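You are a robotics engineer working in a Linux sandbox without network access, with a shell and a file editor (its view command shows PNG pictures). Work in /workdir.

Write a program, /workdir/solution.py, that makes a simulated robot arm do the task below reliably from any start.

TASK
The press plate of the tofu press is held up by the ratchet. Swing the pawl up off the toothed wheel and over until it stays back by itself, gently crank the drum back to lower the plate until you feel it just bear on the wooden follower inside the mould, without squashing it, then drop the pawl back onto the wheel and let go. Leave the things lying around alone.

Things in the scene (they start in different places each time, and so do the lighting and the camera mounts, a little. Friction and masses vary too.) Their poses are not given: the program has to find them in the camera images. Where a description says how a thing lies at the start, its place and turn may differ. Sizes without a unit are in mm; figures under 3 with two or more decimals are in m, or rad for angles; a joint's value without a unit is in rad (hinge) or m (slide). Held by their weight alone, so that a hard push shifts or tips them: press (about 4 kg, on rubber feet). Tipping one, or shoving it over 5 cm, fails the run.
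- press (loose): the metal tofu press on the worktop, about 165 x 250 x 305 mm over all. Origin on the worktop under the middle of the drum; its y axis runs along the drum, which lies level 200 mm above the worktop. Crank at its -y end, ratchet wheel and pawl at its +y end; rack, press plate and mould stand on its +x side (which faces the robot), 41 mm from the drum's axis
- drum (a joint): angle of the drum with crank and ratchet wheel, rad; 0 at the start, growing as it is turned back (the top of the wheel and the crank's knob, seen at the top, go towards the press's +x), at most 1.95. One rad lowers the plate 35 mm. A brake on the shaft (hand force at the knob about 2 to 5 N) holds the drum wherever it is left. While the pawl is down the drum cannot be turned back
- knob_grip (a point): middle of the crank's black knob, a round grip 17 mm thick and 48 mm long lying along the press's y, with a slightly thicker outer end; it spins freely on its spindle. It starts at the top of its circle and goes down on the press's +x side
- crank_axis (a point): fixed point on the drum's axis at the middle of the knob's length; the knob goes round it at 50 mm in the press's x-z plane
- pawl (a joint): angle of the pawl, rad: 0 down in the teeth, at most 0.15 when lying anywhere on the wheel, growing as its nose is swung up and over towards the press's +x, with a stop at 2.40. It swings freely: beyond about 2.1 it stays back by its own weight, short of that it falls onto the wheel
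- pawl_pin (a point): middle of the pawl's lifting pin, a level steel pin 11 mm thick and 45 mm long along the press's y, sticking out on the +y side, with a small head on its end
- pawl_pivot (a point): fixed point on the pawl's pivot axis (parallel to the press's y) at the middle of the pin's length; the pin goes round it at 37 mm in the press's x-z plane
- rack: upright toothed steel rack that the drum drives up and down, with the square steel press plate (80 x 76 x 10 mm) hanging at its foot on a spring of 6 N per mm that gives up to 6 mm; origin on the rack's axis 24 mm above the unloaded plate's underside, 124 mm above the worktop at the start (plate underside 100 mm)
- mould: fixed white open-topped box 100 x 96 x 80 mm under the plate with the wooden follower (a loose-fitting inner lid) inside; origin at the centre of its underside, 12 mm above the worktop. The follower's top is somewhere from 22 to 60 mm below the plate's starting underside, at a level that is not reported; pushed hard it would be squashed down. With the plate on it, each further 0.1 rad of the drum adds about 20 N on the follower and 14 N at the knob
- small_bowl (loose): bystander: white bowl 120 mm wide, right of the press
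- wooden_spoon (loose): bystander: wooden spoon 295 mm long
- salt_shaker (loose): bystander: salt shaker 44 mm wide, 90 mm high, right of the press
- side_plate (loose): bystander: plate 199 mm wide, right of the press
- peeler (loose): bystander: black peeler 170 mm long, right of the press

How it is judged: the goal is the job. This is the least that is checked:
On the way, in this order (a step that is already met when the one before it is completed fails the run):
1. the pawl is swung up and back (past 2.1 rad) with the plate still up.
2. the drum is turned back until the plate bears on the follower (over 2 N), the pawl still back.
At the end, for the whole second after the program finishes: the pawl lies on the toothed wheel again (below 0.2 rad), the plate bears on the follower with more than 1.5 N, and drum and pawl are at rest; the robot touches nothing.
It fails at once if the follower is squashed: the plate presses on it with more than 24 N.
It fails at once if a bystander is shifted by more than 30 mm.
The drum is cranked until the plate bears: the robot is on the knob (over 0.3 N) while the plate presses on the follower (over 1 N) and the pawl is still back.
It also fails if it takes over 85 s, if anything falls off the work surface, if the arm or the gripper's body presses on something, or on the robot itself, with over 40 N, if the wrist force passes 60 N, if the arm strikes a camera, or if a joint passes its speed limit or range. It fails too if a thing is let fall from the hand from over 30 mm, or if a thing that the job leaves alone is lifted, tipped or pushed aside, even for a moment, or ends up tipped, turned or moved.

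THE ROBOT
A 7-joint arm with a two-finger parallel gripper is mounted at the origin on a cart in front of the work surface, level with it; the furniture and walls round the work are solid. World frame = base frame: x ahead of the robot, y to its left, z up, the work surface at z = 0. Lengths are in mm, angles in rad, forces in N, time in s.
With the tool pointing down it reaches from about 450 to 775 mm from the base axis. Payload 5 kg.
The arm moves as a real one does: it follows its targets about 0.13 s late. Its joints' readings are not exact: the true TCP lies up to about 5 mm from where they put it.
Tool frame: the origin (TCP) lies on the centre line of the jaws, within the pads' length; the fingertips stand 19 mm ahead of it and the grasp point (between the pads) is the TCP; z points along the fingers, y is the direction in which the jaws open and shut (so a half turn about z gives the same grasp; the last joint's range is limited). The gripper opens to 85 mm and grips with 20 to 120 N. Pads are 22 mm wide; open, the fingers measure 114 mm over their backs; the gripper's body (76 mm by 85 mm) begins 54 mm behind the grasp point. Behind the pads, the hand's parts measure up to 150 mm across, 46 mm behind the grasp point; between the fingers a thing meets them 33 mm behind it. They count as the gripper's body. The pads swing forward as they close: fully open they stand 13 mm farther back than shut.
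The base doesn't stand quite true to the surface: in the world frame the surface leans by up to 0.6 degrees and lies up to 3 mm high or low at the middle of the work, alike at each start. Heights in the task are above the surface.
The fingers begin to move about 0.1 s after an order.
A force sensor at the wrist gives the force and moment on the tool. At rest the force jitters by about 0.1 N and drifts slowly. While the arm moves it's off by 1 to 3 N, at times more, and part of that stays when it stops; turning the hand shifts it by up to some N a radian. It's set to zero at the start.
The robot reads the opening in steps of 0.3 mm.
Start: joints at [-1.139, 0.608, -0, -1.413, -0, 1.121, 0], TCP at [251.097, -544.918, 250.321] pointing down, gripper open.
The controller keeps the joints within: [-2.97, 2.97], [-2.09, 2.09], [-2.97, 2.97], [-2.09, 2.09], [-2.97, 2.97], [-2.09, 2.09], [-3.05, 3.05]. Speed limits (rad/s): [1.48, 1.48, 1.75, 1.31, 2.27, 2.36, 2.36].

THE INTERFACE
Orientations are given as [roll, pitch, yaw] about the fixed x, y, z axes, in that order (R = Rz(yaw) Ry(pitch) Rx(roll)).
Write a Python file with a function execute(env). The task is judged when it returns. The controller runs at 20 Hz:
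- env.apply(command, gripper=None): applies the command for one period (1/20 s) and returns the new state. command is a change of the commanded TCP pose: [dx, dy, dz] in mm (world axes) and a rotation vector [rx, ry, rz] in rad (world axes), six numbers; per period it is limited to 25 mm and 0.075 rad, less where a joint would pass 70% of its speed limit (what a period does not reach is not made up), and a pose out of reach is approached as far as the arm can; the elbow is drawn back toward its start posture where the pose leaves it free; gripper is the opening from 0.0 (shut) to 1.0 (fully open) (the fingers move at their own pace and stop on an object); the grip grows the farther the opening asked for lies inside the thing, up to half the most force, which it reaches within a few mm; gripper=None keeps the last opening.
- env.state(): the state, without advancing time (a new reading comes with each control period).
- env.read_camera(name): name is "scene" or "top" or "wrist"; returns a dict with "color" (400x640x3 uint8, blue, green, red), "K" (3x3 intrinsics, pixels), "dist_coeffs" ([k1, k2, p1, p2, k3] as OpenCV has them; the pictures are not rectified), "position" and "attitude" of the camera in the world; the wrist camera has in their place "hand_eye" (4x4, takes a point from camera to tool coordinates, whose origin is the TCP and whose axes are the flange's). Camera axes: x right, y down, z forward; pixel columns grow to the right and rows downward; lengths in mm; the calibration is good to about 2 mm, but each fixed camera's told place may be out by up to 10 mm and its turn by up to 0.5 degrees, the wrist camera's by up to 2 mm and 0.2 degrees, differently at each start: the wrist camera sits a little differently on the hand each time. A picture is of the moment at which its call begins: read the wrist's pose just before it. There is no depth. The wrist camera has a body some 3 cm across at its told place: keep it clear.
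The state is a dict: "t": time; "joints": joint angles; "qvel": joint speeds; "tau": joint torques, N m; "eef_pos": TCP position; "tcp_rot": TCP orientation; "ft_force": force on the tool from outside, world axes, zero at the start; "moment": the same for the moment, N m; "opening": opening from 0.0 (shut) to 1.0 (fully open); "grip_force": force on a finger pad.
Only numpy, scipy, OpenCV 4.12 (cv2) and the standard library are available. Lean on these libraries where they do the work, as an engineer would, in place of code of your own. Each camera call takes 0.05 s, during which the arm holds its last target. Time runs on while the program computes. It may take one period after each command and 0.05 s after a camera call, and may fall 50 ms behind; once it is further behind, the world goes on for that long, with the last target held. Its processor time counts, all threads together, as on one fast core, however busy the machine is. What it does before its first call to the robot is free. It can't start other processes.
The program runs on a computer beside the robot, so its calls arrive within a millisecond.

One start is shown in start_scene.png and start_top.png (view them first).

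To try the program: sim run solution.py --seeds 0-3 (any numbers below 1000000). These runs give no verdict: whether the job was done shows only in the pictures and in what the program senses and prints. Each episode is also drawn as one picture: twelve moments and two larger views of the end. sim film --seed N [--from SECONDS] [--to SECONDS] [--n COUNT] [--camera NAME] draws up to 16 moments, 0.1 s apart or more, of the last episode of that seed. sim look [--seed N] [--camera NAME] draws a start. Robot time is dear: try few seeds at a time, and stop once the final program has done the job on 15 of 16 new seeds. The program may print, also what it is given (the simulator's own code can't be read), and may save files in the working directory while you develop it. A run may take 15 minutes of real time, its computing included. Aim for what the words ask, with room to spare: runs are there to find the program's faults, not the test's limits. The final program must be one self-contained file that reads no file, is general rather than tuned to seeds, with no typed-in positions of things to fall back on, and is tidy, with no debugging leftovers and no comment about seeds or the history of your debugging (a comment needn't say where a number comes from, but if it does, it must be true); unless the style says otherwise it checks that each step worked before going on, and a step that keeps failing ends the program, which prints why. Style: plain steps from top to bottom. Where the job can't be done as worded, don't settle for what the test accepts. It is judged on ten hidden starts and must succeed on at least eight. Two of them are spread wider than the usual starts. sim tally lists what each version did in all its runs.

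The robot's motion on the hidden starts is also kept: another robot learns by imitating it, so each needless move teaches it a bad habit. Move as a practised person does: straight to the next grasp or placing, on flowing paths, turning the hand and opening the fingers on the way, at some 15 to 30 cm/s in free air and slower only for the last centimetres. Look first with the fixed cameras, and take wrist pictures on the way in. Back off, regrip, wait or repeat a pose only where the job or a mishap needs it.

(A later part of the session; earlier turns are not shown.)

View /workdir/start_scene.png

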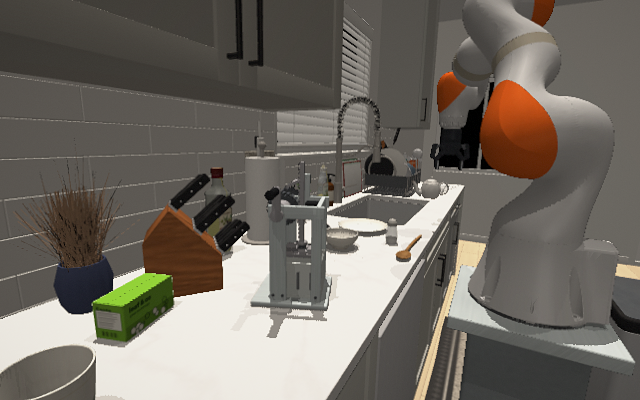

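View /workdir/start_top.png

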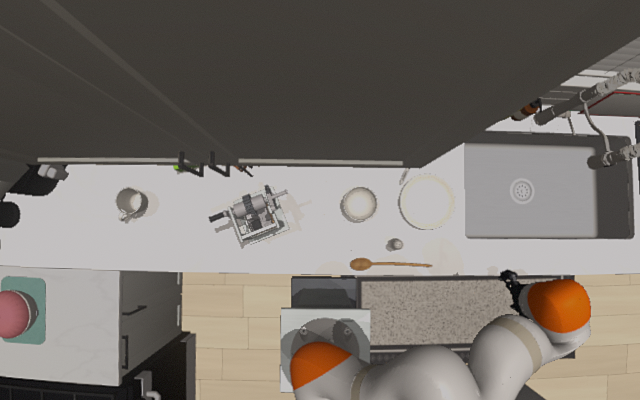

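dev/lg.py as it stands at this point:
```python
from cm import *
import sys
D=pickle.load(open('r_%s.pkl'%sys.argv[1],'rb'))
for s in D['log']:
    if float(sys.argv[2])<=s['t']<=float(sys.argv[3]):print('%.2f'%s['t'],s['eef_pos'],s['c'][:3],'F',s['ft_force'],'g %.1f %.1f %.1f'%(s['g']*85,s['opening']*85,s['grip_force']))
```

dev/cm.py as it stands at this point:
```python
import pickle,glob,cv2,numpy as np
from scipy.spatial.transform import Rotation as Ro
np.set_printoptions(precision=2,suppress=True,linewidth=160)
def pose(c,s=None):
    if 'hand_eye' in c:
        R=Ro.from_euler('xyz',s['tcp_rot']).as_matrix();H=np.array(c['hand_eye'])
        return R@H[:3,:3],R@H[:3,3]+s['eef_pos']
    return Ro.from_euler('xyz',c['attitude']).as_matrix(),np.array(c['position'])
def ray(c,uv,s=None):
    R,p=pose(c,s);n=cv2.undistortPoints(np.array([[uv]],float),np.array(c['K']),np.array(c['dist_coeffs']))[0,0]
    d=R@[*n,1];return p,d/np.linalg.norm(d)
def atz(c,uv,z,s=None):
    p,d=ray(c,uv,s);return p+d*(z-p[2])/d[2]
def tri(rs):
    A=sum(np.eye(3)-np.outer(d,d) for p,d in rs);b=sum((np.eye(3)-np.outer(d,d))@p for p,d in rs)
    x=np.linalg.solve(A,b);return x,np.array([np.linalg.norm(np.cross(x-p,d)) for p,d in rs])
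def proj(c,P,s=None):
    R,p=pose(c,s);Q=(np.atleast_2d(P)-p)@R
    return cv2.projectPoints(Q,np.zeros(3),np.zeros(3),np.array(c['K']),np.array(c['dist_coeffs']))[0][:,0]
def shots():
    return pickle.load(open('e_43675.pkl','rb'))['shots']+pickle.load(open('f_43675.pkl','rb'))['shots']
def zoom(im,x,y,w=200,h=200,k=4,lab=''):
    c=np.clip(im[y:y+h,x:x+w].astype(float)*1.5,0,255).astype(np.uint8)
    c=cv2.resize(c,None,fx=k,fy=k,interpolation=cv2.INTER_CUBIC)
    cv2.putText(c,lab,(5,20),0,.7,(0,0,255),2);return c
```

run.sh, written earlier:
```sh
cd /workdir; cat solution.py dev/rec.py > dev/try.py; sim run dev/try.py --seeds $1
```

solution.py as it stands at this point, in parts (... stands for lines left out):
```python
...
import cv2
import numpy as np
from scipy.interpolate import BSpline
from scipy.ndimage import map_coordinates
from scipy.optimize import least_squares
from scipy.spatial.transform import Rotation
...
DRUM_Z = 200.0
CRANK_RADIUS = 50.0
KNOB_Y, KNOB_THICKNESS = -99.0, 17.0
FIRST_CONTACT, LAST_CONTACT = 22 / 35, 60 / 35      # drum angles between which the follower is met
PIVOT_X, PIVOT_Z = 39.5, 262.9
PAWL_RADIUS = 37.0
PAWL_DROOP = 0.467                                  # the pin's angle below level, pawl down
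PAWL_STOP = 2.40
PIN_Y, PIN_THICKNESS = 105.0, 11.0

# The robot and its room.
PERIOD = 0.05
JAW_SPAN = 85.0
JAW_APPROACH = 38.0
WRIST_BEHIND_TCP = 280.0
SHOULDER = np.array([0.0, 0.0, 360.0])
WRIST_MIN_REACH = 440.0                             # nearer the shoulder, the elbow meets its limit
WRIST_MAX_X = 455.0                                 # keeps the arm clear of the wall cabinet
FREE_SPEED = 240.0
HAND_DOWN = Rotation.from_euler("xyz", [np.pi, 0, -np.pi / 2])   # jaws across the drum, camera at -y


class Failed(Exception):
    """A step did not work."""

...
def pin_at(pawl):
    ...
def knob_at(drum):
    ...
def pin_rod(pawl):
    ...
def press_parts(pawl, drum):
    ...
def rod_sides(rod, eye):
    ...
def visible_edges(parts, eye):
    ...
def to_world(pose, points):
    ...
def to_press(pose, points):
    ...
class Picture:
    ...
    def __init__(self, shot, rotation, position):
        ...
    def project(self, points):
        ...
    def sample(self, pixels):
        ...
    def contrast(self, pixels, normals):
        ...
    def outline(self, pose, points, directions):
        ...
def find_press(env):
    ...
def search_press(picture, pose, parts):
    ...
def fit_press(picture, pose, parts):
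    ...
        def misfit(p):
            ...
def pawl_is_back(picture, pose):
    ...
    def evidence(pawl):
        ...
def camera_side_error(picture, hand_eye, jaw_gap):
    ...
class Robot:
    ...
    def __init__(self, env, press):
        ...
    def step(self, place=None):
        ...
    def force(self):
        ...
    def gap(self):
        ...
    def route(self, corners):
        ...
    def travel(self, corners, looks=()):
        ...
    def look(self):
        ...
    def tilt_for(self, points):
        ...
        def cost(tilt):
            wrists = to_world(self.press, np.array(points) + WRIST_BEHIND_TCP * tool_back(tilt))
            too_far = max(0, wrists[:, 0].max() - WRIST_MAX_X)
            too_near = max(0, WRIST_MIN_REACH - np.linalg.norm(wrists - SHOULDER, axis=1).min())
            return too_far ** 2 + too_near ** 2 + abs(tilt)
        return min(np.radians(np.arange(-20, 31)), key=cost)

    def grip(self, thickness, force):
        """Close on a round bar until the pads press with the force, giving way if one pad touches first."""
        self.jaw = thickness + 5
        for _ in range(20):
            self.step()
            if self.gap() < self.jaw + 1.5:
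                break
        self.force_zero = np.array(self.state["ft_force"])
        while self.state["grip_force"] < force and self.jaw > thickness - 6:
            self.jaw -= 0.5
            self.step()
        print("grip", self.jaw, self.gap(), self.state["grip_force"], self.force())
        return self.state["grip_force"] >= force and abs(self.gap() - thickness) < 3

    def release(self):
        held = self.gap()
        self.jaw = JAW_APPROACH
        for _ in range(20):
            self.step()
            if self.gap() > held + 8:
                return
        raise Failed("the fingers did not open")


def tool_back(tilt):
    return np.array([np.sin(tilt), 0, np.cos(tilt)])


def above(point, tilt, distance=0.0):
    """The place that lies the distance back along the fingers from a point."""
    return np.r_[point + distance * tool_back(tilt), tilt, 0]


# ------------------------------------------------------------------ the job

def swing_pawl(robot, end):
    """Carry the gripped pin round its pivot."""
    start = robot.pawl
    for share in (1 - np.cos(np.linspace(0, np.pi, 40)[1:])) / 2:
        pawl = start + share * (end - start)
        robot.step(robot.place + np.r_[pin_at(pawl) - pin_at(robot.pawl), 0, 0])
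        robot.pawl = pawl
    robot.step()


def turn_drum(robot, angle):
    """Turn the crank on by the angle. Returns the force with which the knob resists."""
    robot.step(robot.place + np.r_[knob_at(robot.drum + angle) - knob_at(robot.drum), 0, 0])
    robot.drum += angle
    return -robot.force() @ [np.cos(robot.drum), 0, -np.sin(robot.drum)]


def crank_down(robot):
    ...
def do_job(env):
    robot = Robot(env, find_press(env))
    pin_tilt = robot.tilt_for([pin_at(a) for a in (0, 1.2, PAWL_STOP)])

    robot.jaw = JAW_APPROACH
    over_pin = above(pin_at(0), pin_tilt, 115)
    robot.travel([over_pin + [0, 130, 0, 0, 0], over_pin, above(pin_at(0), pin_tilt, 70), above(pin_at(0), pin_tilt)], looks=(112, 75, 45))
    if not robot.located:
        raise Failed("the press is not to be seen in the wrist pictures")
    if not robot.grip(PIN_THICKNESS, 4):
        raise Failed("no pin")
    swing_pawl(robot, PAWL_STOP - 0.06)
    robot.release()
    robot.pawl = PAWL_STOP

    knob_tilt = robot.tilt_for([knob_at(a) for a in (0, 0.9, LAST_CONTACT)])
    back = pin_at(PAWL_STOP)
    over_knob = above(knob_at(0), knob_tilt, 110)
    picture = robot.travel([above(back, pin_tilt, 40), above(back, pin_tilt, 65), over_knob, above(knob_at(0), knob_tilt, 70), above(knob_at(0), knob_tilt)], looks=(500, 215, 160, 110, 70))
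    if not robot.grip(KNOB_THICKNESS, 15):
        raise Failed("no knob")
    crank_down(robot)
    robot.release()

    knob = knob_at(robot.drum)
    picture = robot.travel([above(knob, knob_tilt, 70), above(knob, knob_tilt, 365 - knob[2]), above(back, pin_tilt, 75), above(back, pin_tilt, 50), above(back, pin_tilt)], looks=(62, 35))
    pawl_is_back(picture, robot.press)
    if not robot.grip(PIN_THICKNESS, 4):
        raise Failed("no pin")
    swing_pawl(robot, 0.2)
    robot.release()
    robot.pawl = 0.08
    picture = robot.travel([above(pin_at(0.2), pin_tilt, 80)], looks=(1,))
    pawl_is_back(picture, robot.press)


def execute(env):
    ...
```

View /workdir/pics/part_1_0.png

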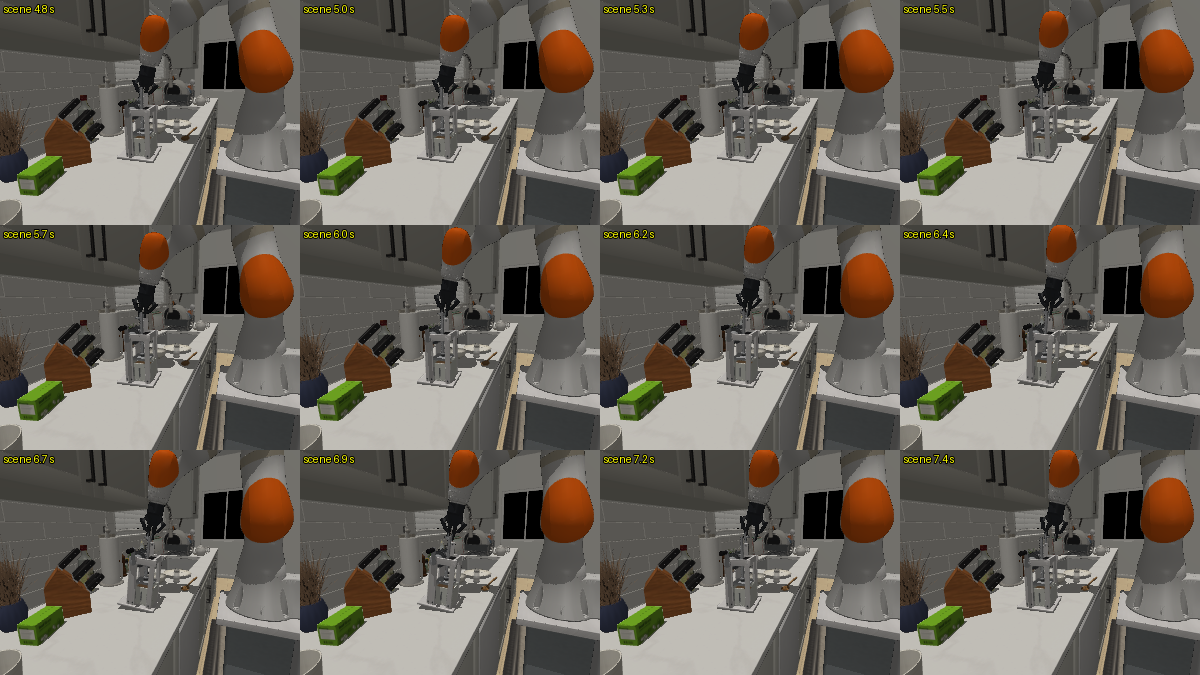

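```bash
cd /workdir; python3 - <<'E'
s=open('solution.py').read()
a=s.index("        self.jaw = thickness + 5");b=s.index("    def release")
s=s[:a]+'''        self.jaw = thickness + 4
        for _ in range(20):
            self.step()
            if self.gap() < self.jaw + 4:
                break
        self.force_zero = np.array(self.state["ft_force"])
        loose = thickness + 0.2 - force / PAD_STIFFNESS
        while self.state["grip_force"] < 0.5 * force and self.jaw > thickness - 3:
            self.jaw = max(loose, self.jaw - 1.0) if self.jaw > loose else self.jaw - 0.05
            self.step()
        print("grip", self.jaw, self.gap(), self.state["grip_force"], self.force())
        return self.state["grip_force"] >= 0.5 * force and abs(self.gap() - thickness) < 3

'''+s[b:]
s=s.replace("JAW_APPROACH = 38.0\n","JAW_APPROACH = 38.0\nPAD_STIFFNESS = 16.0                                # grip force per mm that the jaws are asked inside a thing\n")
s=s.replace("        robot.pawl = pawl\n","        robot.pawl = pawl\n        if np.linalg.norm(robot.force()) > 9: raise Failed('pawl stuck')\n")
open('solution.py','w').write(s)
E
bash dev/run.sh 0; cd dev; python3 lg.py 43675 4 7.3
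```

```text
seed 0: ran (7.1 s)
  peaks (forces smoothed over 0.04 s; joint_speed as a share of its limit): {'wrist_N': 12.62, 'joint_speed': 0.36}
  printed:
    second (0.8111163377761841, np.float64(554.0), np.float64(233.0), np.float64(2.574360646691636))
    press at 512, 158, turned 7 deg, match 1.15
    finger [1.1 1.4] 38.1
    t 2.80 2.85 fit [503.9 158.7 203.1] [-2.0000e-02  1.9000e-01  1.8793e+02] 0.6 [ 31. 136. 347.   0.   0.]
    finger [1.1 1.4] 38.1
    t 3.05 3.10 fit [504.  158.2 203.1] [1.0000e-02 2.0000e-01 1.8782e+02] 0.6 [ 24. 109. 317.   0.   0.]
    finger [1.  1.4] 38.1
    t 3.30 3.35 fit [504.  158.4 204.4] [-1.4000e-01  3.1000e-01  1.8779e+02] 0.61 [ 16. 105. 285.   0.   0.]
    grip 10.649999999999995 10.937529274004683 2.2033764235675335 [-0.88565726  0.10116948  0.05017282]
    Stopped: pawl stuck.
    key 43675
seed 0 drawn, picture: /workdir/pics/film_8_0.png
1 run
4.00 [511.4   53.31 250.89] [-0. -0.  0.] F [-1.43 -1.71 -0.55] g 15.0 38.1 0.0
4.05 [511.5   53.32 250.56] [-0. -0.  0.] F [-1.04 -1.82 -0.58] g 15.0 32.2 0.0
4.10 [511.55  53.32 250.41] [-0. -0.  0.] F [-1.09 -1.9  -0.41] g 15.0 24.8 0.0
4.15 [511.57  53.33 250.35] [-0. -0.  0.] F [-1.19 -1.63 -0.24] g 15.0 17.4 0.0
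4.20 [511.58  53.33 250.32] [-0. -0.  0.] F [-1.06 -1.73 -0.14] g 14.0 15.1 0.0
4.25 [511.6   53.33 250.32] [-0. -0.  0.] F [-0.95 -1.7  -0.2 ] g 13.0 15.1 0.0
4.30 [511.59  53.33 250.31] [-0. -0.  0.] F [-0.99 -1.77 -0.16] g 12.0 13.9 0.0
4.35 [511.6   53.32 250.31] [-0. -0.  0.] F [-0.99 -1.91 -0.21] g 11.0 13.0 0.0
4.40 [511.6   53.32 250.3 ] [-0. -0.  0.] F [-1.15 -1.75 -0.18] g 10.9 12.1 0.0
4.45 [511.62  53.32 250.32] [-0. -0.  0.] F [-0.44 -1.74 -0.22] g 10.9 10.9 0.3
4.50 [511.65  53.32 250.33] [-0. -0.  0.] F [-0.19 -1.8  -0.21] g 10.8 10.9 0.3
4.55 [511.65  53.32 250.33] [-0. -0.  0.] F [-0.17 -1.69 -0.08] g 10.8 10.9 0.4
4.60 [511.66  53.33 250.33] [-0. -0.  0.] F [-0.14 -1.69 -0.25] g 10.7 10.9 0.9
4.65 [511.66  53.33 250.33] [-0. -0.  0.] F [-0.15 -1.65 -0.2 ] g 10.7 10.9 1.6
4.70 [511.65  53.34 250.33] [-0. -0.  0.] F [-0.3  -1.61 -0.19] g 10.6 10.9 2.2
4.75 [511.66  53.34 250.34] [0.06 0.01 0.13] F [-0.23 -1.93 -0.09] g 10.6 10.6 2.9
4.80 [511.67  53.34 250.37] [0.18 0.02 0.38] F [-0.28 -1.68 -1.03] g 10.6 10.6 3.6
4.85 [511.69  53.35 250.5 ] [0.29 0.04 0.63] F [-0.36 -2.05 -1.68] g 10.6 10.6 3.6
4.90 [511.84  53.38 250.83] [0.39 0.05 0.89] F [-0.37 -1.71 -2.33] g 10.6 10.6 3.5
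4.95 [512.07  53.4  251.37] [0.46 0.06 1.15] F [-0.66 -1.58 -2.57] g 10.6 10.6 3.5
5.00 [512.36  53.43 252.14] [0.5  0.07 1.4 ] F [-1.65 -1.72 -4.4 ] g 10.6 10.6 3.5
5.05 [512.61  53.48 253.06] [0.52 0.07 1.66] F [-2.27 -1.43 -8.08] g 10.6 10.6 3.4
5.10 [512.9   53.51 254.22] [0.49 0.06 1.92] F [-3.49 -1.9  -8.66] g 10.6 10.6 3.4
5.15 [513.38  53.57 255.77] [0.43 0.05 2.16] F [-1.63 -2.41 -3.49] g 10.6 10.6 3.6
5.20 [514.1   53.63 257.79] [0.32 0.04 2.39] F [-1.91 -3.06 -2.49] g 10.6 10.6 3.6
5.25 [514.57  53.69 259.9 ] [0.17 0.02 2.6 ] F [-1.87 -3.3  -2.13] g 10.6 10.6 3.6
5.30 [514.89  53.72 262.2 ] [-0.02 -0.01  2.79] F [-1.27 -2.26 -2.77] g 10.6 10.6 3.6
5.35 [515.08  53.74 264.69] [-0.24 -0.04  2.94] F [-1.66 -2.1  -1.79] g 10.6 10.6 3.6
5.40 [515.12  53.73 267.39] [-0.5  -0.08  3.04] F [-1.55 -2.13 -3.  ] g 10.6 10.6 3.5
5.45 [514.97  53.7  270.26] [-0.79 -0.12  3.11] F [-0.79 -2.66 -1.91] g 10.6 10.6 3.5
5.50 [514.6   53.63 273.26] [-1.09 -0.16  3.12] F [ 0.07 -2.84 -2.2 ] g 10.6 10.6 3.5
5.55 [514.    53.52 276.36] [-1.39 -0.2   3.08] F [ 1.78 -2.21 -0.6 ] g 10.6 10.6 3.5
5.60 [513.14  53.39 279.51] [-1.7  -0.24  2.98] F [ 3.06 -2.54 -0.28] g 10.6 10.6 3.6
5.65 [512.02  53.21 282.66] [-1.98 -0.28  2.84] F [ 4.85 -2.98  1.02] g 10.6 10.6 3.8
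5.70 [510.64  52.99 285.77] [-2.25 -0.31  2.65] F [ 7.5  -3.5   2.18] g 10.6 10.6 4.3
```

```bash
cd /workdir; sim film --seed 0 --from 4.8 --to 5.8 --n 6 --camera wrist; python3 -c "
import cv2,glob,os
f=max(glob.glob('pics/part*'),key=os.path.getmtime);i=cv2.imread(f);print(i.shape);cv2.imwrite('dev/a.png',cv2.resize(i,None,fx=1.7,fy=1.7,interpolation=cv2.INTER_CUBIC))"
```

View /workdir/dev/a.png

```text
picture: /workdir/pics/part_2_0.png
(600, 1200, 3)
```

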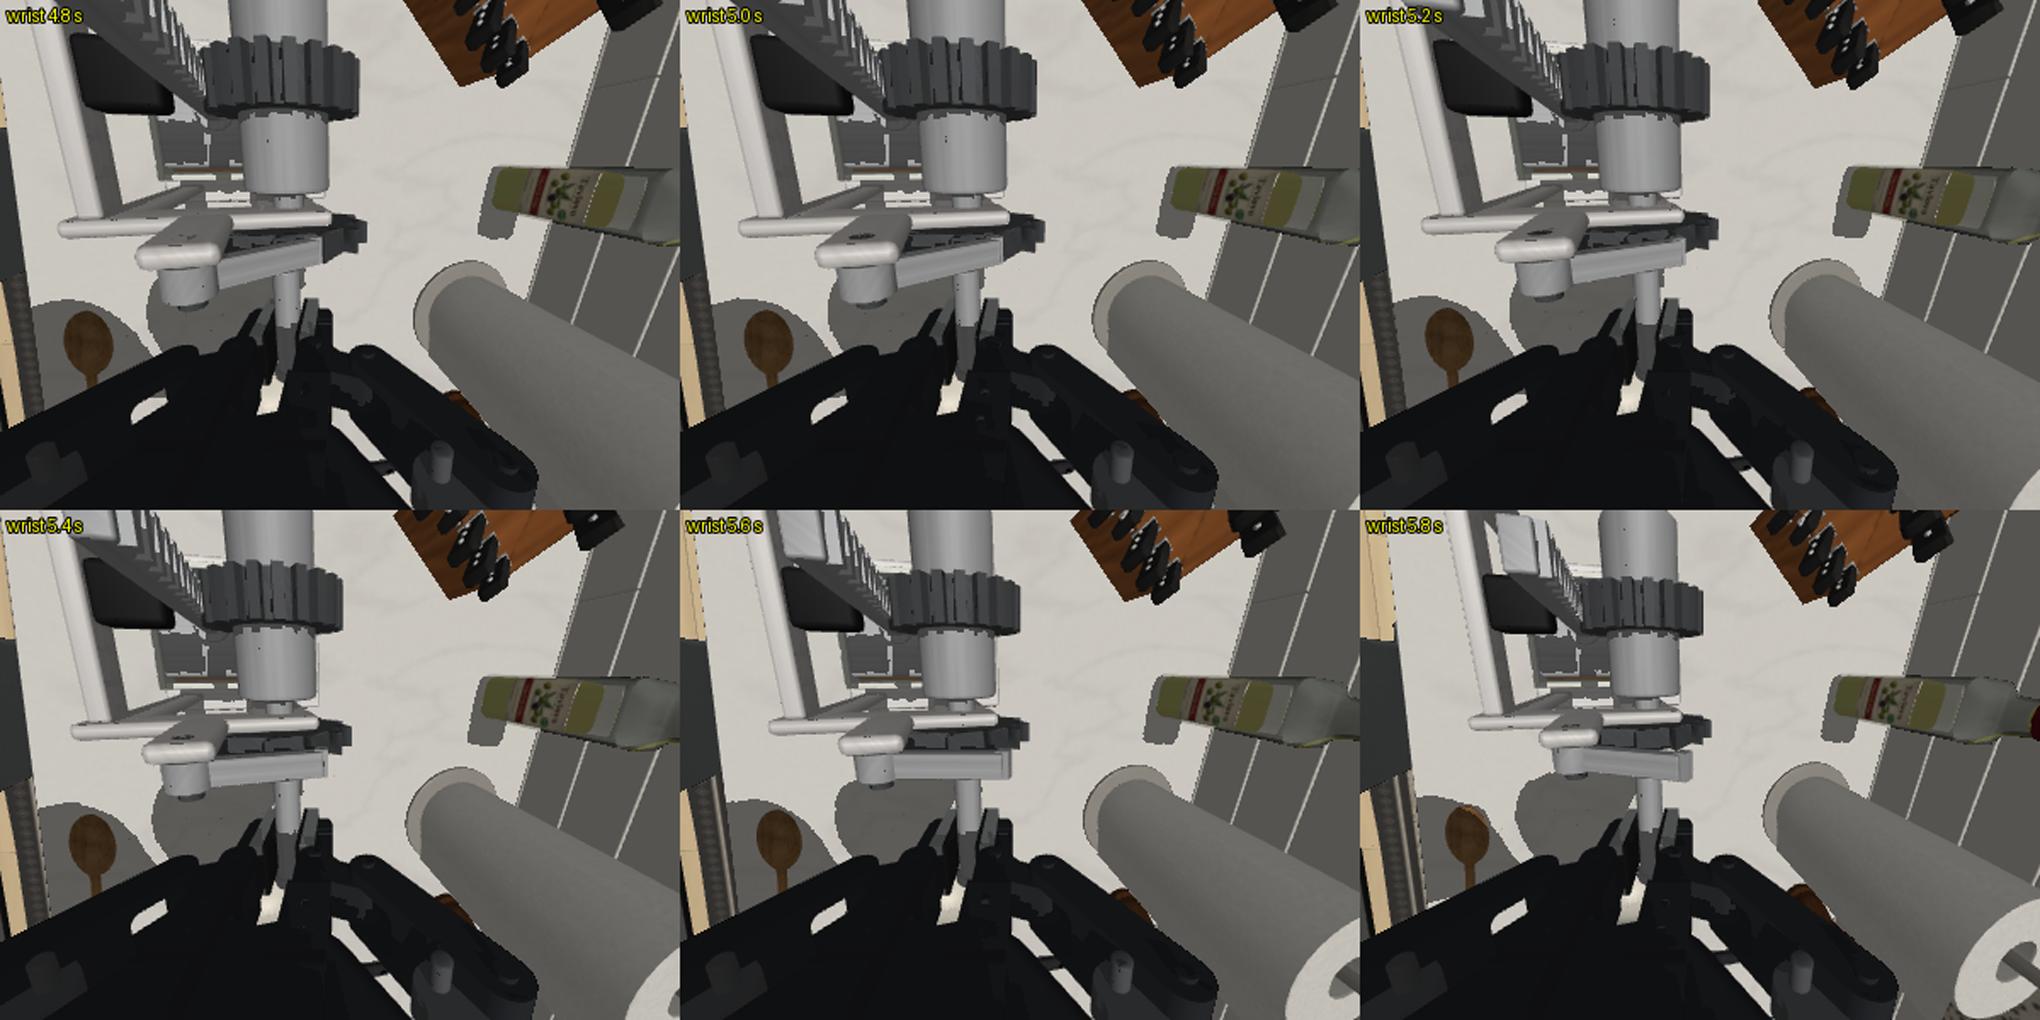

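```bash
cd /workdir; python3 - <<'E'
s=open('solution.py').read()
a=s.index("    def grip(self");b=s.index("    def release")
s=s[:a]+'''    def give_way(self, direction):
        """The small shift along a direction that eases the force felt along it."""
        push = self.force() @ direction
        return direction * COMPLIANCE * np.clip(push - np.clip(push, -0.7, 0.7), -8, 8)

    def shift(self, offset):
        self.step(self.place + np.r_[offset, 0, 0])

    def grip(self, thickness, force):
        """Close on a round bar until the pads press with the force, giving way if one pad touches first."""
        self.jaw = thickness + 3
        for _ in range(20):
            self.step()
            if self.gap() < self.jaw + 4:
                break
        self.force_zero = np.array(self.state["ft_force"])
        closed = thickness - 0.15 - force / PAD_STIFFNESS
        for period in range(30):
            self.jaw = max(closed, self.jaw - 0.6) if period < 10 else self.jaw - 0.1
            self.shift(self.give_way(jaw_axis(self.place[3])))
            if self.state["grip_force"] > 0.6 * force:
                print("grip", self.jaw, self.gap(), self.state["grip_force"], self.force())
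                return abs(self.gap() - thickness) < 2.5
        return False

'''+s[b:]
s=s.replace('''def above(''','''def jaw_axis(tilt):
    return np.array([np.cos(tilt), 0, -np.sin(tilt)])


def above(''')
a=s.index("def swing_pawl");b=s.index("def turn_drum")
s=s[:a]+'''def pawl_sweep(start, end, tilt):
    """Pawl angles period by period: slow where the pawl lies along the jaws' axis, and at both ends."""
    angle, speed = start, 0.0
    while angle != end:
        steepness = abs(angle - PAWL_DROOP - tilt)
        speed = min(speed + 0.15, np.interp(steepness, [0.3, 1.0], [0.8, 1.7]), 0.1 + np.sqrt(5 * abs(end - angle)))
        angle = min(end, angle + speed * PERIOD) if end > start else max(end, angle - speed * PERIOD)
        yield angle


def lift_pawl(robot):
    """Lift the gripped pin off the wheel and push it over to its stop.

    The pin turns between the pads, and would wedge in them once it is past the jaws' axis. So from
    there on the jaws slacken and the hand rises ahead of the pin: one pad alone rolls it over.
    """
    tilt, gripped = robot.place[3], robot.jaw
    offset = robot.place[:3] - pin_at(0)
    for pawl in pawl_sweep(0.0, PAWL_STOP - 0.1, tilt):
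        steepness = pawl - PAWL_DROOP - tilt
        slack = np.interp(steepness, [0.2, 0.6], [0, 5])
        rise = np.interp(steepness, [-0.1, 0.95], [0, 11])
        if steepness < 0.6:
            offset += robot.give_way(jaw_axis(tilt))
        robot.jaw = gripped + slack
        robot.step(above(pin_at(pawl) + offset + slack / 2 * jaw_axis(tilt), tilt, rise))
        if np.linalg.norm(robot.force()) > 16: raise Failed('pawl stuck')
    print("offset", offset)


def lower_pawl(robot):
    """Carry the lightly gripped pin back round its pivot to just above the wheel."""
    tilt = robot.place[3]
    offset = robot.place[:3] - pin_at(PAWL_STOP)
    for pawl in pawl_sweep(PAWL_STOP, 0.25, tilt):
        if pawl - PAWL_DROOP - tilt < 0.7:
            offset += robot.give_way(jaw_axis(tilt))
        robot.step(above(pin_at(pawl) + offset, tilt))
        if np.linalg.norm(robot.force()) > 16: raise Failed('pawl stuck')
    print("offset", offset)


'''+s[b:]
s=s.replace('''    robot.step(robot.place + np.r_[knob_at(robot.drum + angle) - knob_at(robot.drum), 0, 0])
''','''    outwards = np.array([np.sin(robot.drum), 0, np.cos(robot.drum)])
    robot.shift(knob_at(robot.drum + angle) - knob_at(robot.drum) + robot.give_way(outwards))
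''')
s=s.replace("FREE_SPEED =","COMPLIANCE = 0.025                                  # mm given way per period and N\nFREE_SPEED =")
s=s.replace("above(pin_at(0), pin_tilt)], looks","above(pin_at(0), pin_tilt, -5)], looks")
s=s.replace('''    if not robot.grip(PIN_THICKNESS, 4):
        raise Failed("no pin")
    swing_pawl(robot, PAWL_STOP - 0.06)
''','''    if not robot.grip(PIN_THICKNESS, 9):
        raise Failed("no pin")
    lift_pawl(robot)
''').replace("swing_pawl(robot, 0.2)","lower_pawl(robot)").replace("KNOB_THICKNESS, 15","KNOB_THICKNESS, 20")
open('solution.py','w').write(s)
E
bash dev/run.sh 0; cd dev; python3 lg.py 43675 4.2 8
```

```text
seed 0: ran (22.25 s)
  peaks (forces smoothed over 0.04 s; joint_speed as a share of its limit): {'wrist_N': 9.25, 'joint_speed': 0.37}
  printed:
    second (0.8111163377761841, np.float64(554.0), np.float64(233.0), np.float64(2.574360646691636))
    press at 512, 158, turned 7 deg, match 1.15
    finger [1.  1.4] 38.1
    t 2.85 2.90 fit [504.1 158.8 202.4] [8.0000e-02 6.0000e-02 1.8778e+02] 0.55 [ 30. 126. 342.   0.   0.]
    finger [1.  1.4] 38.1
    t 3.10 3.15 fit [504.1 158.3 203.9] [-1.3000e-01  3.1000e-01  1.8776e+02] 0.61 [ 22. 107. 307.   0.   0.]
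    finger [1.  1.4] 38.1
    t 3.30 3.35 fit [504.  158.4 204.4] [ -0.19   0.23 187.81] 0.62 [ 16. 105. 283.   0.   0.]
    grip 10.2875 10.64192037470726 7.733383476734161 [-0.58197551  0.21863597  0.29480992]
    offset [-1.56215708  0.         -4.76357864]
    finger [1.2 1.3] 36.1
    t 7.25 7.30 fit [504.4 158.6 204.1] [-1.1000e-01  4.3000e-01  1.8789e+02] 0.59 [ 53. 105. 305.   0.   0.]
    finger [1.1 1.4] 38.1
    t 7.70 7.75 fit [504.1 158.4 204.2] [-7.0000e-02  3.4000e-01  1.8792e+02] 0.58 [ 58.  72. 354.   0.   0.]
    finger [1.1 1.3] 38.1
    t 8.05 8.10 fit [504.  158.5 204.6] [-3.0000e-02  3.5000e-01  1.8766e+02] 0.45 [ 41.   2. 358.   0.   0.]
    finger [1.1 0.9] 38.1
    t 8.40 8.45 fit [503.8 158.4 204.7] [-1.8000e-01 -1.0000e-02  1.8794e+02] 0.62 [ 22. -67. 349.   0.   0.]
    finger [1.1 0.8] 38.1
    t 8.70 8.75 fit [503.8 157.7 203.4] [-9.0000e-02  1.9000e-01  1.8782e+02] 0.4 [  9. -97. 312.   0.   0.]
    grip 15.300000000000002 15.667271662763467 12.111038714647293 [-1.69678518 -0.08914282  0.50411436]
    contact 0.8878223227848461 [1.5 2.1 3.8 4.3 4.5 4.5 4.7 3.9 3.8 3.8 4.3 4.2 4.2 4.4 3.7 3.5 3.5 3.8
     3.5 3.5 3.8 3.7 3.4 3.9 3.7 4.1 3.8 4.  4.1 3.8 4.1 4.2 3.9 3.5 3.7 4.
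     3.9 3.8 3.4 3.8 3.4 3.5 4.1 4.  4.2 4.  3.8 3.8 4.  3.9 3.9 3.8 4.  4.
     3.9 4.  4.  3.6 3.3 3.7 3.4 3.5 3.4 3.4 3.5 3.2 3.5 3.6 5.  5.9 6.7]
    [7.1 8.  8.  8.3 8.2 8.2 8.1 8.1 8.1 8. ]
    finger [1.1 1.4] 38.1
    t 16.00 16.05 fit [503.9 158.5 204.7] [-3.0000e-01  1.8000e-01  1.8769e+02] 0.58 [ 67.  93. 356.   0.   0.]
    finger [1.1 1.4] 38.1
    t 16.25 16.30 fit [504.1 158.5 203.9] [ -0.24   0.24 187.82] 0.54 [ 60. 104. 329.   0.   0.]
    pawl evidence back 20.4 down 0.4
    grip 10.6 10.64192037470726 4.290982559323311 [-0.0660837   0.17763647  0.48663482]
    offset [-0.50233272  0.          0.12524561]
    finger [1.1 1.4] 38.1
    t 20.75 20.80 fit [504.  158.6 204.2] [ -0.28   0.46 187.59] 0.59 [ 23. 105. 330.   0.   0.]
    pawl evidence back 0.3 down 22.8
    key 43675
seed 0 drawn, picture: /workdir/pics/film_9_0.png
1 run
4.20 [512.87  53.5  245.44] [-0. -0.  0.] F [-1.   -1.72 -0.19] g 13.4 14.2 0.0
4.25 [512.89  53.5  245.43] [-0. -0.  0.] F [-0.9  -1.73 -0.21] g 12.8 13.9 0.0
4.30 [512.89  53.5  245.42] [-0. -0.  0.] F [-0.92 -1.77 -0.22] g 12.2 13.3 0.0
4.35 [512.89  53.49 245.42] [-0. -0.  0.] F [-0.94 -1.91 -0.24] g 11.6 12.7 0.0
4.40 [512.89  53.49 245.41] [-0. -0.  0.] F [-1.11 -1.78 -0.2 ] g 11.0 12.1 0.0
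4.45 [512.89  53.49 245.41] [-0. -0.  0.] F [-0.96 -1.72 -0.35] g 10.4 11.5 0.0
4.50 [512.9   53.48 245.42] [-0. -0.  0.] F [-0.57 -1.85 -0.22] g 10.3 10.9 0.1
4.55 [512.93  53.5  245.44] [-0. -0.  0.] F [-0.53 -1.8   0.02] g 10.3 10.6 7.7
4.60 [512.93  53.5  245.45] [0.12 0.02 0.25] F [-0.56 -1.8  -0.17] g 10.3 10.6 9.7
4.65 [512.94  53.5  245.5 ] [0.24 0.03 0.5 ] F [-0.7  -1.65 -1.29] g 10.3 10.3 9.7
4.70 [513.01  53.51 245.71] [0.34 0.04 0.76] F [-0.94 -1.66 -1.64] g 10.3 10.3 9.7
4.75 [513.2   53.54 246.13] [0.43 0.06 1.02] F [-0.86 -2.05 -2.61] g 10.3 10.3 9.6
4.80 [513.47  53.57 246.77] [0.5  0.06 1.29] F [-0.83 -1.56 -4.57] g 10.3 10.3 9.6
4.85 [513.74  53.62 247.61] [0.53 0.07 1.58] F [-1.76 -1.69 -7.62] g 10.3 10.3 9.5
4.90 [514.01  53.68 248.66] [0.49 0.06 1.86] F [ -1.48  -1.16 -10.4 ] g 10.3 10.3 9.4
4.95 [514.45  53.74 250.08] [0.39 0.05 1.9 ] F [-1.38 -1.13 -9.81] g 10.3 10.3 9.4
5.00 [515.08  53.79 251.88] [0.27 0.03 1.79] F [-1.74 -2.19 -3.79] g 10.3 10.3 9.7
5.05 [515.5   53.83 253.7 ] [0.2  0.02 1.7 ] F [-2.21 -2.09 -3.63] g 10.3 10.3 9.7
5.10 [515.81  53.88 255.46] [0.1  0.01 1.59] F [-2.87 -1.95 -4.07] g 10.3 10.3 9.6
5.15 [516.03  53.9  257.15] [ 0.01 -0.    1.49] F [-3.47 -2.2  -4.03] g 10.3 10.3 9.6
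5.20 [516.18  53.91 258.78] [-0.06 -0.01  1.46] F [-2.33 -2.42 -3.92] g 10.3 10.3 9.5
5.25 [516.25  53.92 260.33] [-0.09 -0.02  1.47] F [-2.09 -2.66 -3.62] g 10.3 10.3 9.5
5.30 [516.27  53.9  261.85] [-0.14 -0.02  1.47] F [-0.93 -1.85 -4.27] g 10.3 10.3 9.4
5.35 [516.22  53.89 263.35] [-0.18 -0.03  1.47] F [-0.89 -1.49 -3.17] g 10.3 10.3 9.4
5.40 [516.14  53.88 264.86] [-0.31 -0.05  1.78] F [-0.43 -1.59 -4.15] g 10.3 10.3 9.4
5.45 [516.    53.85 266.45] [-0.39 -0.06  1.86] F [ 0.09 -2.09 -3.33] g 10.3 10.3 9.4
5.50 [515.77  53.81 268.16] [-0.45 -0.07  1.84] F [ 0.69 -2.24 -3.65] g 10.3 10.3 9.3
5.55 [515.49  53.76 269.98] [-0.5  -0.08  1.83] F [ 1.69 -1.79 -2.45] g 10.3 10.3 9.3
5.60 [515.12  53.69 271.81] [-0.53 -0.08  1.82] F [ 1.81 -1.88 -2.57] g 10.3 10.3 9.3
5.65 [514.7   53.63 273.66] [-0.58 -0.09  1.8 ] F [ 2.04 -1.95 -2.16] g 10.3 10.3 9.3
5.70 [514.22  53.54 275.49] [-0.63 -0.09  1.78] F [ 2.68 -2.29 -2.4 ] g 10.3 10.3 9.3
5.75 [513.69  53.46 277.31] [-0.74 -0.11  1.74] F [ 3.08 -2.21 -1.81] g 10.4 10.3 9.2
5.80 [513.06  53.37 279.1 ] [-0.95 -0.14  1.68] F [ 2.99 -1.93 -2.03] g 10.9 10.3 9.2
5.85 [512.35  53.27 280.87] [-1.   -0.14  1.65] F [ 3.67 -2.11 -1.72] g 11.4 10.3 9.2
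5.90 [511.53  53.13 282.62] [-1.04 -0.15  1.62] F [ 2.99 -3.31  1.07] g 11.9 10.9 1.9
5.95 [510.54  52.99 284.28] [-1.15 -0.16  1.67] F [ 3.05 -2.76  0.54] g 12.5 11.5 1.7
6.00 [509.46  52.84 285.91] [-1.29 -0.18  1.73] F [ 2.51 -2.08  0.58] g 13.0 11.8 1.4
6.05 [508.29  52.67 287.56] [-1.45 -0.2   1.79] F [ 1.29 -2.5   0.24] g 13.6 12.4 1.1
6.10 [506.98  52.49 289.25] [-1.64 -0.23  1.83] F [ 1.03 -1.88 -0.14] g 14.2 13.0 0.8
6.15 [505.52  52.29 290.99] [-1.83 -0.26  1.87] F [ 0.58 -2.21 -0.04] g 14.9 13.6 0.6
6.20 [503.91  52.08 292.78] [-1.9  -0.27  1.94] F [ 0.43 -2.45 -0.18] g 15.3 14.2 0.5
6.25 [502.17  51.84 294.64] [-1.92 -0.27  2.01] F [-0.55 -2.31 -0.56] g 15.3 14.8 0.3
6.30 [500.33  51.58 296.55] [-2.13 -0.3   2.02] F [-0.88 -2.34 -0.64] g 15.3 15.4 0.1
6.35 [498.39  51.31 298.53] [-2.36 -0.33  2.  ] F [-0.38 -2.09 -0.22] g 15.3 15.4 0.1
6.40 [496.29  51.03 300.52] [-2.6  -0.36  1.96] F [-0.49 -2.26 -0.82] g 15.3 15.4 0.1
6.45 [493.95  50.69 302.47] [-2.79 -0.39  1.64] F [-0.55 -1.79 -0.63] g 15.3 15.4 0.1
6.50 [491.48  50.35 304.36] [-2.91 -0.4   0.93] F [-1.03 -2.32 -0.41] g 15.3 15.4 0.1
6.55 [488.82  49.98 305.93] [-3.04 -0.42  0.69] F [-1.04 -2.6  -0.27] g 15.3 15.4 0.2
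6.60 [486.04  49.58 307.15] [-2.89 -0.4   0.41] F [ 0.17 -2.95  1.58] g 15.3 15.4 0.7
6.65 [483.2   49.18 308.04] [-2.66 -0.36  0.17] F [ 0.25 -2.24  0.87] g 15.3 15.4 0.5
6.70 [480.34  48.81 308.56] [-2.4  -0.33 -0.01] F [ 0.23 -1.91  0.59] g 15.3 15.4 0.2
6.75 [477.64  48.44 308.84] [-2.13 -0.29 -0.15] F [-0.91 -2.14  0.34] g 15.3 15.4 0.1
6.80 [475.15  48.09 308.93] [-1.86 -0.25 -0.23] F [-1.42 -2.18 -0.21] g 15.3 15.4 0.1
6.85 [472.92  47.8  308.86] [-1.57 -0.21 -0.27] F [-0.53 -2.11 -0.01] g 15.3 15.4 0.0
6.90 [470.97  47.54 308.7 ] [-1.28 -0.17 -0.27] F [-1.34 -2.21  0.82] g 15.3 15.4 0.0
6.95 [469.3   47.3  308.48] [-0.97 -0.13 -0.24] F [-1.39 -2.22  0.1 ] g 15.3 15.4 0.0
7.00 [467.92  47.11 308.24] [-0.43 -0.06 -0.11] F [-1.38 -1.99 -0.51] g 15.3 15.4 0.0
7.05 [466.94  46.97 308.07] [-0. -0.  0.] F [-1.27 -2.58 -0.4 ] g 38.0 15.4 0.0
7.10 [466.31  46.88 307.91] [-0. -0.  0.] F [-1.25 -1.84 -0.28] g 38.0 15.4 0.0
7.15 [466.01  46.85 307.84] [-0. -0.  0.] F [-1.19 -1.97 -0.17] g 38.0 21.3 0.0
7.20 [465.87  46.83 307.81] [-0. -0.  0.] F [-0.97 -1.76 -0.29] g 38.0 28.7 0.0
7.25 [465.77  46.83 307.82] [-0.42 -0.06  1.4 ] F [-0.88 -1.91 -0.9 ] g 38.0 36.1 0.0
7.35 [465.47  46.79 308.73] [-0.85 -0.05  2.94] F [-0.36 -2.14 -0.79] g 38.0 38.1 0.0
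7.40 [465.07  46.75 309.88] [-1.38 -0.12  4.68] F [-0.45 -2.21 -1.26] g 38.0 38.1 0.0
7.45 [464.28  46.68 312.39] [-1.87 -0.07  6.4 ] F [-0.4 -2.  -2.1] g 38.0 38.1 0.0
7.50 [463.07  46.61 316.49] [-2.29  0.39  8.13] F [-0.44 -1.93 -1.52] g 38.0 38.1 0.0
7.55 [461.43  46.7  322.28] [-2.45  2.27  9.63] F [-0.23 -2.36 -1.99] g 38.0 38.1 0.0
7.60 [459.49  47.57 329.64] [-1.57  7.28  8.91] F [-0.86 -3.98 -1.71] g 38.0 38.1 0.0
7.65 [457.67  50.62 337.87] [-0.04 10.86  5.  ] F [-2.22 -5.62  0.2 ] g 38.0 38.1 0.0
7.70 [456.51  56.75 345.38] [ 0.67 11.67  2.71] F [-1.85 -3.99  0.45] g 38.0 38.1 0.0
7.80 [455.99  72.39 354.51] [ 0.95 11.81  1.75] F [-1.1  -2.11  0.82] g 38.0 38.1 0.0
7.85 [456.14  79.49 356.61] [ 1.09 11.88  1.16] F [-0.77 -4.    0.19] g 38.0 38.1 0.0
7.90 [456.76  88.61 358.35] [ 1.18 11.91  0.75] F [-1.17 -2.5   0.63] g 38.0 38.1 0.0
7.95 [457.7   99.16 359.7 ] [ 1.25 11.92  0.42] F [-1.68 -2.45  0.61] g 38.0 38.1 0.0
8.00 [458.8  110.45 360.64] [ 1.31 11.92  0.12] F [-1.84 -2.64  0.1 ] g 38.0 38.1 0.0
```

View /workdir/pics/film_9_0.png

```bash
cd /workdir/dev; cat > pl.py <<'E'
from cm import *
import sys
def plot(k):
    D=pickle.load(open('r_%s.pkl'%k,'rb'));L=D['log'];t=np.array([s['t'] for s in L]);F=np.array([s['ft_force'] for s in L]);P=np.array([s['eef_pos'] for s in L])
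    im=np.full((360,1900,3),255,np.uint8);X=lambda t:(t*72).astype(int)
    for y in(-10,-5,0,5,10):cv2.line(im,(0,180-y*14),(1900,180-y*14),(200,200,200))
    for s in range(27):cv2.putText(im,str(s),(s*72,355),0,.4,(0,0,0))
    v=np.r_[0,np.linalg.norm(np.diff(P,axis=0),axis=1)/np.diff(t)]
    for y,c in[(F[:,0],(0,0,255)),(F[:,1],(0,180,0)),(F[:,2],(255,0,0)),(np.array([s['grip_force'] for s in L])/2,(150,150,150)),(v/50-12,(0,0,0))]:
        cv2.polylines(im,[np.c_[X(t),180-y*14].astype(np.int32)],False,c,1,cv2.LINE_AA)
    cv2.putText(im,k,(5,20),0,.6,(0,0,0));q=np.array([s['joints'] for s in L]);print(k,'q4',q[:,3].min(),'q7',q[:,6].min())
    return im
cv2.imwrite('a.png',np.vstack([plot(k) for k in sys.argv[1:]]))
E
python3 pl.py 43675;python3 lg.py 43675 12.6 14.5
```

View /workdir/dev/a.png

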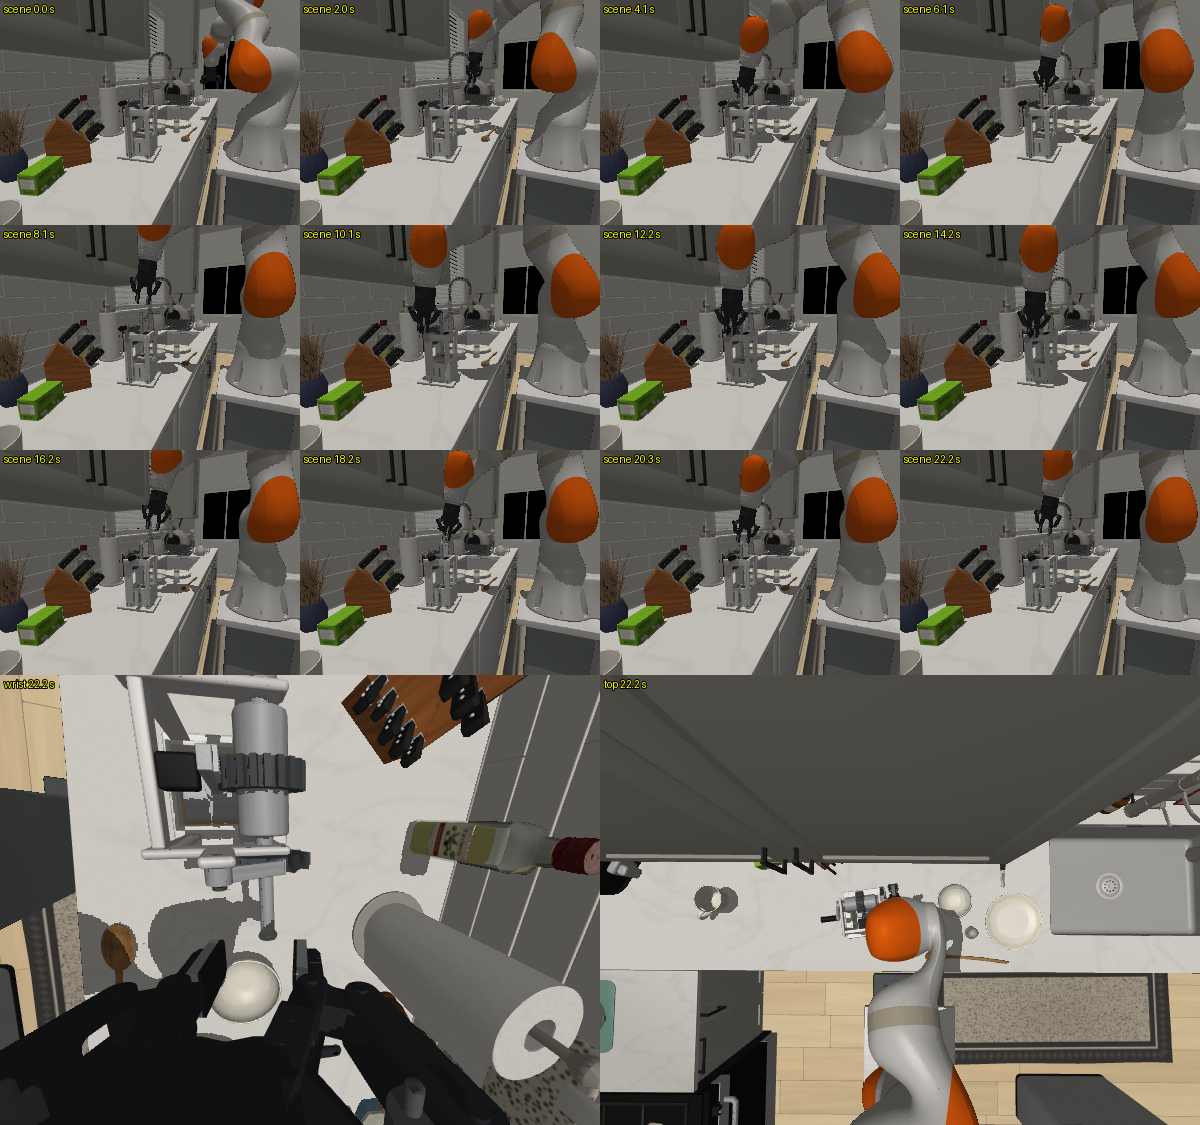

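```text
43675 q4 -1.9734565828138322 q7 -1.6579868388241359
12.60 [460.21 251.74 243.12] [-0.31 -0.04 -0.25] F [ 1.77 -0.67  2.74] g 15.3 15.7 16.1
12.65 [459.9  251.69 242.86] [-0.31 -0.04 -0.25] F [ 1.49 -0.77  2.72] g 15.3 15.7 16.1
12.70 [459.59 251.66 242.62] [-0.3  -0.04 -0.26] F [ 1.41 -0.94  2.55] g 15.3 15.7 16.1
12.75 [459.28 251.61 242.37] [-0.3  -0.04 -0.26] F [ 1.05 -0.81  2.91] g 15.3 15.7 16.1
12.80 [458.97 251.57 242.11] [-0.3  -0.04 -0.26] F [ 1.45 -0.47  2.71] g 15.3 15.7 16.1
12.85 [458.67 251.53 241.85] [-0.3  -0.04 -0.26] F [ 1.24 -0.8   2.81] g 15.3 15.7 16.1
12.90 [458.36 251.49 241.59] [-0.3  -0.04 -0.27] F [ 1.29 -0.81  2.79] g 15.3 15.7 16.1
12.95 [458.06 251.46 241.33] [-0.29 -0.04 -0.27] F [ 1.16 -1.21  2.86] g 15.3 15.7 16.1
13.00 [457.76 251.41 241.07] [-0.29 -0.04 -0.27] F [ 1.39 -1.16  2.85] g 15.3 15.7 16.1
13.05 [457.46 251.38 240.8 ] [-0.29 -0.04 -0.27] F [ 1.32 -1.11  2.89] g 15.3 15.7 16.1
13.10 [457.17 251.35 240.53] [-0.29 -0.04 -0.28] F [ 1.3  -0.66  2.75] g 15.3 15.7 16.1
13.15 [456.88 251.3  240.26] [-0.29 -0.04 -0.28] F [ 1.37 -0.98  2.87] g 15.3 15.7 16.1
13.20 [456.59 251.26 239.99] [-0.28 -0.04 -0.28] F [ 1.   -0.83  3.22] g 15.3 15.7 16.1
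13.25 [456.3  251.23 239.7 ] [-0.28 -0.04 -0.28] F [ 0.81 -0.95  2.86] g 15.3 15.7 16.1
13.30 [456.02 251.19 239.43] [-0.28 -0.04 -0.28] F [ 0.84 -1.32  2.5 ] g 15.3 15.7 16.1
13.35 [455.73 251.15 239.15] [-0.28 -0.04 -0.29] F [ 0.59 -1.03  3.15] g 15.3 15.7 16.1
13.40 [455.45 251.11 238.87] [-0.28 -0.04 -0.28] F [ 0.28 -0.85  2.98] g 15.3 15.7 16.1
13.45 [455.17 251.08 238.58] [-0.28 -0.04 -0.29] F [ 0.08 -0.41  3.25] g 15.3 15.7 16.1
13.50 [454.88 251.04 238.3 ] [-0.28 -0.04 -0.28] F [ 0.27 -0.51  2.93] g 15.3 15.7 16.1
13.55 [454.62 251.   238.02] [-0.27 -0.04 -0.29] F [ 0.44 -0.38  2.82] g 15.3 15.7 16.1
13.60 [454.33 250.97 237.72] [-0.26 -0.04 -0.3 ] F [ 0.62 -0.77  2.76] g 15.3 15.7 16.1
13.65 [454.07 250.93 237.43] [-0.26 -0.04 -0.3 ] F [ 0.63 -0.88  2.43] g 15.3 15.7 16.1
13.70 [453.8  250.9  237.14] [-0.26 -0.04 -0.3 ] F [ 0.88 -0.89  2.6 ] g 15.3 15.7 16.1
13.75 [453.53 250.86 236.84] [-0.26 -0.03 -0.3 ] F [ 0.91 -0.7   2.71] g 15.3 15.7 16.1
13.80 [453.3  250.84 236.56] [-0.26 -0.03 -0.31] F [ 1.22 -0.74  4.19] g 15.3 15.7 16.2
13.85 [453.09 250.83 236.31] [-0.26 -0.03 -0.31] F [ 1.34 -0.43  5.26] g 15.3 15.7 16.3
13.90 [452.88 250.81 236.04] [-0.26 -0.04 -0.3 ] F [ 1.28 -0.24  6.27] g 15.3 15.7 16.3
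13.95 [452.66 250.81 235.79] [-0.03 -0.    0.02] F [ 1.09 -0.2   6.98] g 15.3 15.7 16.4
14.00 [452.51 250.8  235.61] [-0.04 -0.01  0.03] F [ 1.87 -0.01  7.53] g 15.3 15.7 16.4
14.05 [452.43 250.79 235.54] [-0.03 -0.    0.03] F [2.03 0.02 7.36] g 15.3 15.7 16.4
14.10 [452.38 250.78 235.53] [-0.03 -0.    0.02] F [ 2.44 -0.07  7.43] g 15.3 15.7 16.4
14.15 [452.35 250.77 235.52] [-0.02 -0.    0.02] F [2.84 0.05 6.99] g 15.3 15.7 16.4
14.20 [452.34 250.77 235.54] [-0.01 -0.    0.01] F [ 3.32 -0.1   6.58] g 15.3 15.7 16.4
14.25 [452.32 250.76 235.55] [0. 0. 0.] F [ 3.38 -0.14  6.45] g 15.3 15.7 16.4
14.30 [452.31 250.76 235.55] [0. 0. 0.] F [ 3.62 -0.03  6.19] g 15.3 15.7 16.4
14.35 [452.31 250.75 235.55] [0. 0. 0.] F [ 3.58 -0.21  6.23] g 15.3 15.7 16.4
14.40 [452.31 250.76 235.56] [0. 0. 0.] F [ 3.72 -0.17  6.01] g 15.3 15.7 16.4
14.45 [452.3  250.76 235.55] [0. 0. 0.] F [ 3.51 -0.18  6.13] g 38.0 15.7 16.4
14.50 [452.31 250.75 235.55] [0. 0. 0.] F [ 3.58 -0.02  6.08] g 38.0 15.7 16.3
```

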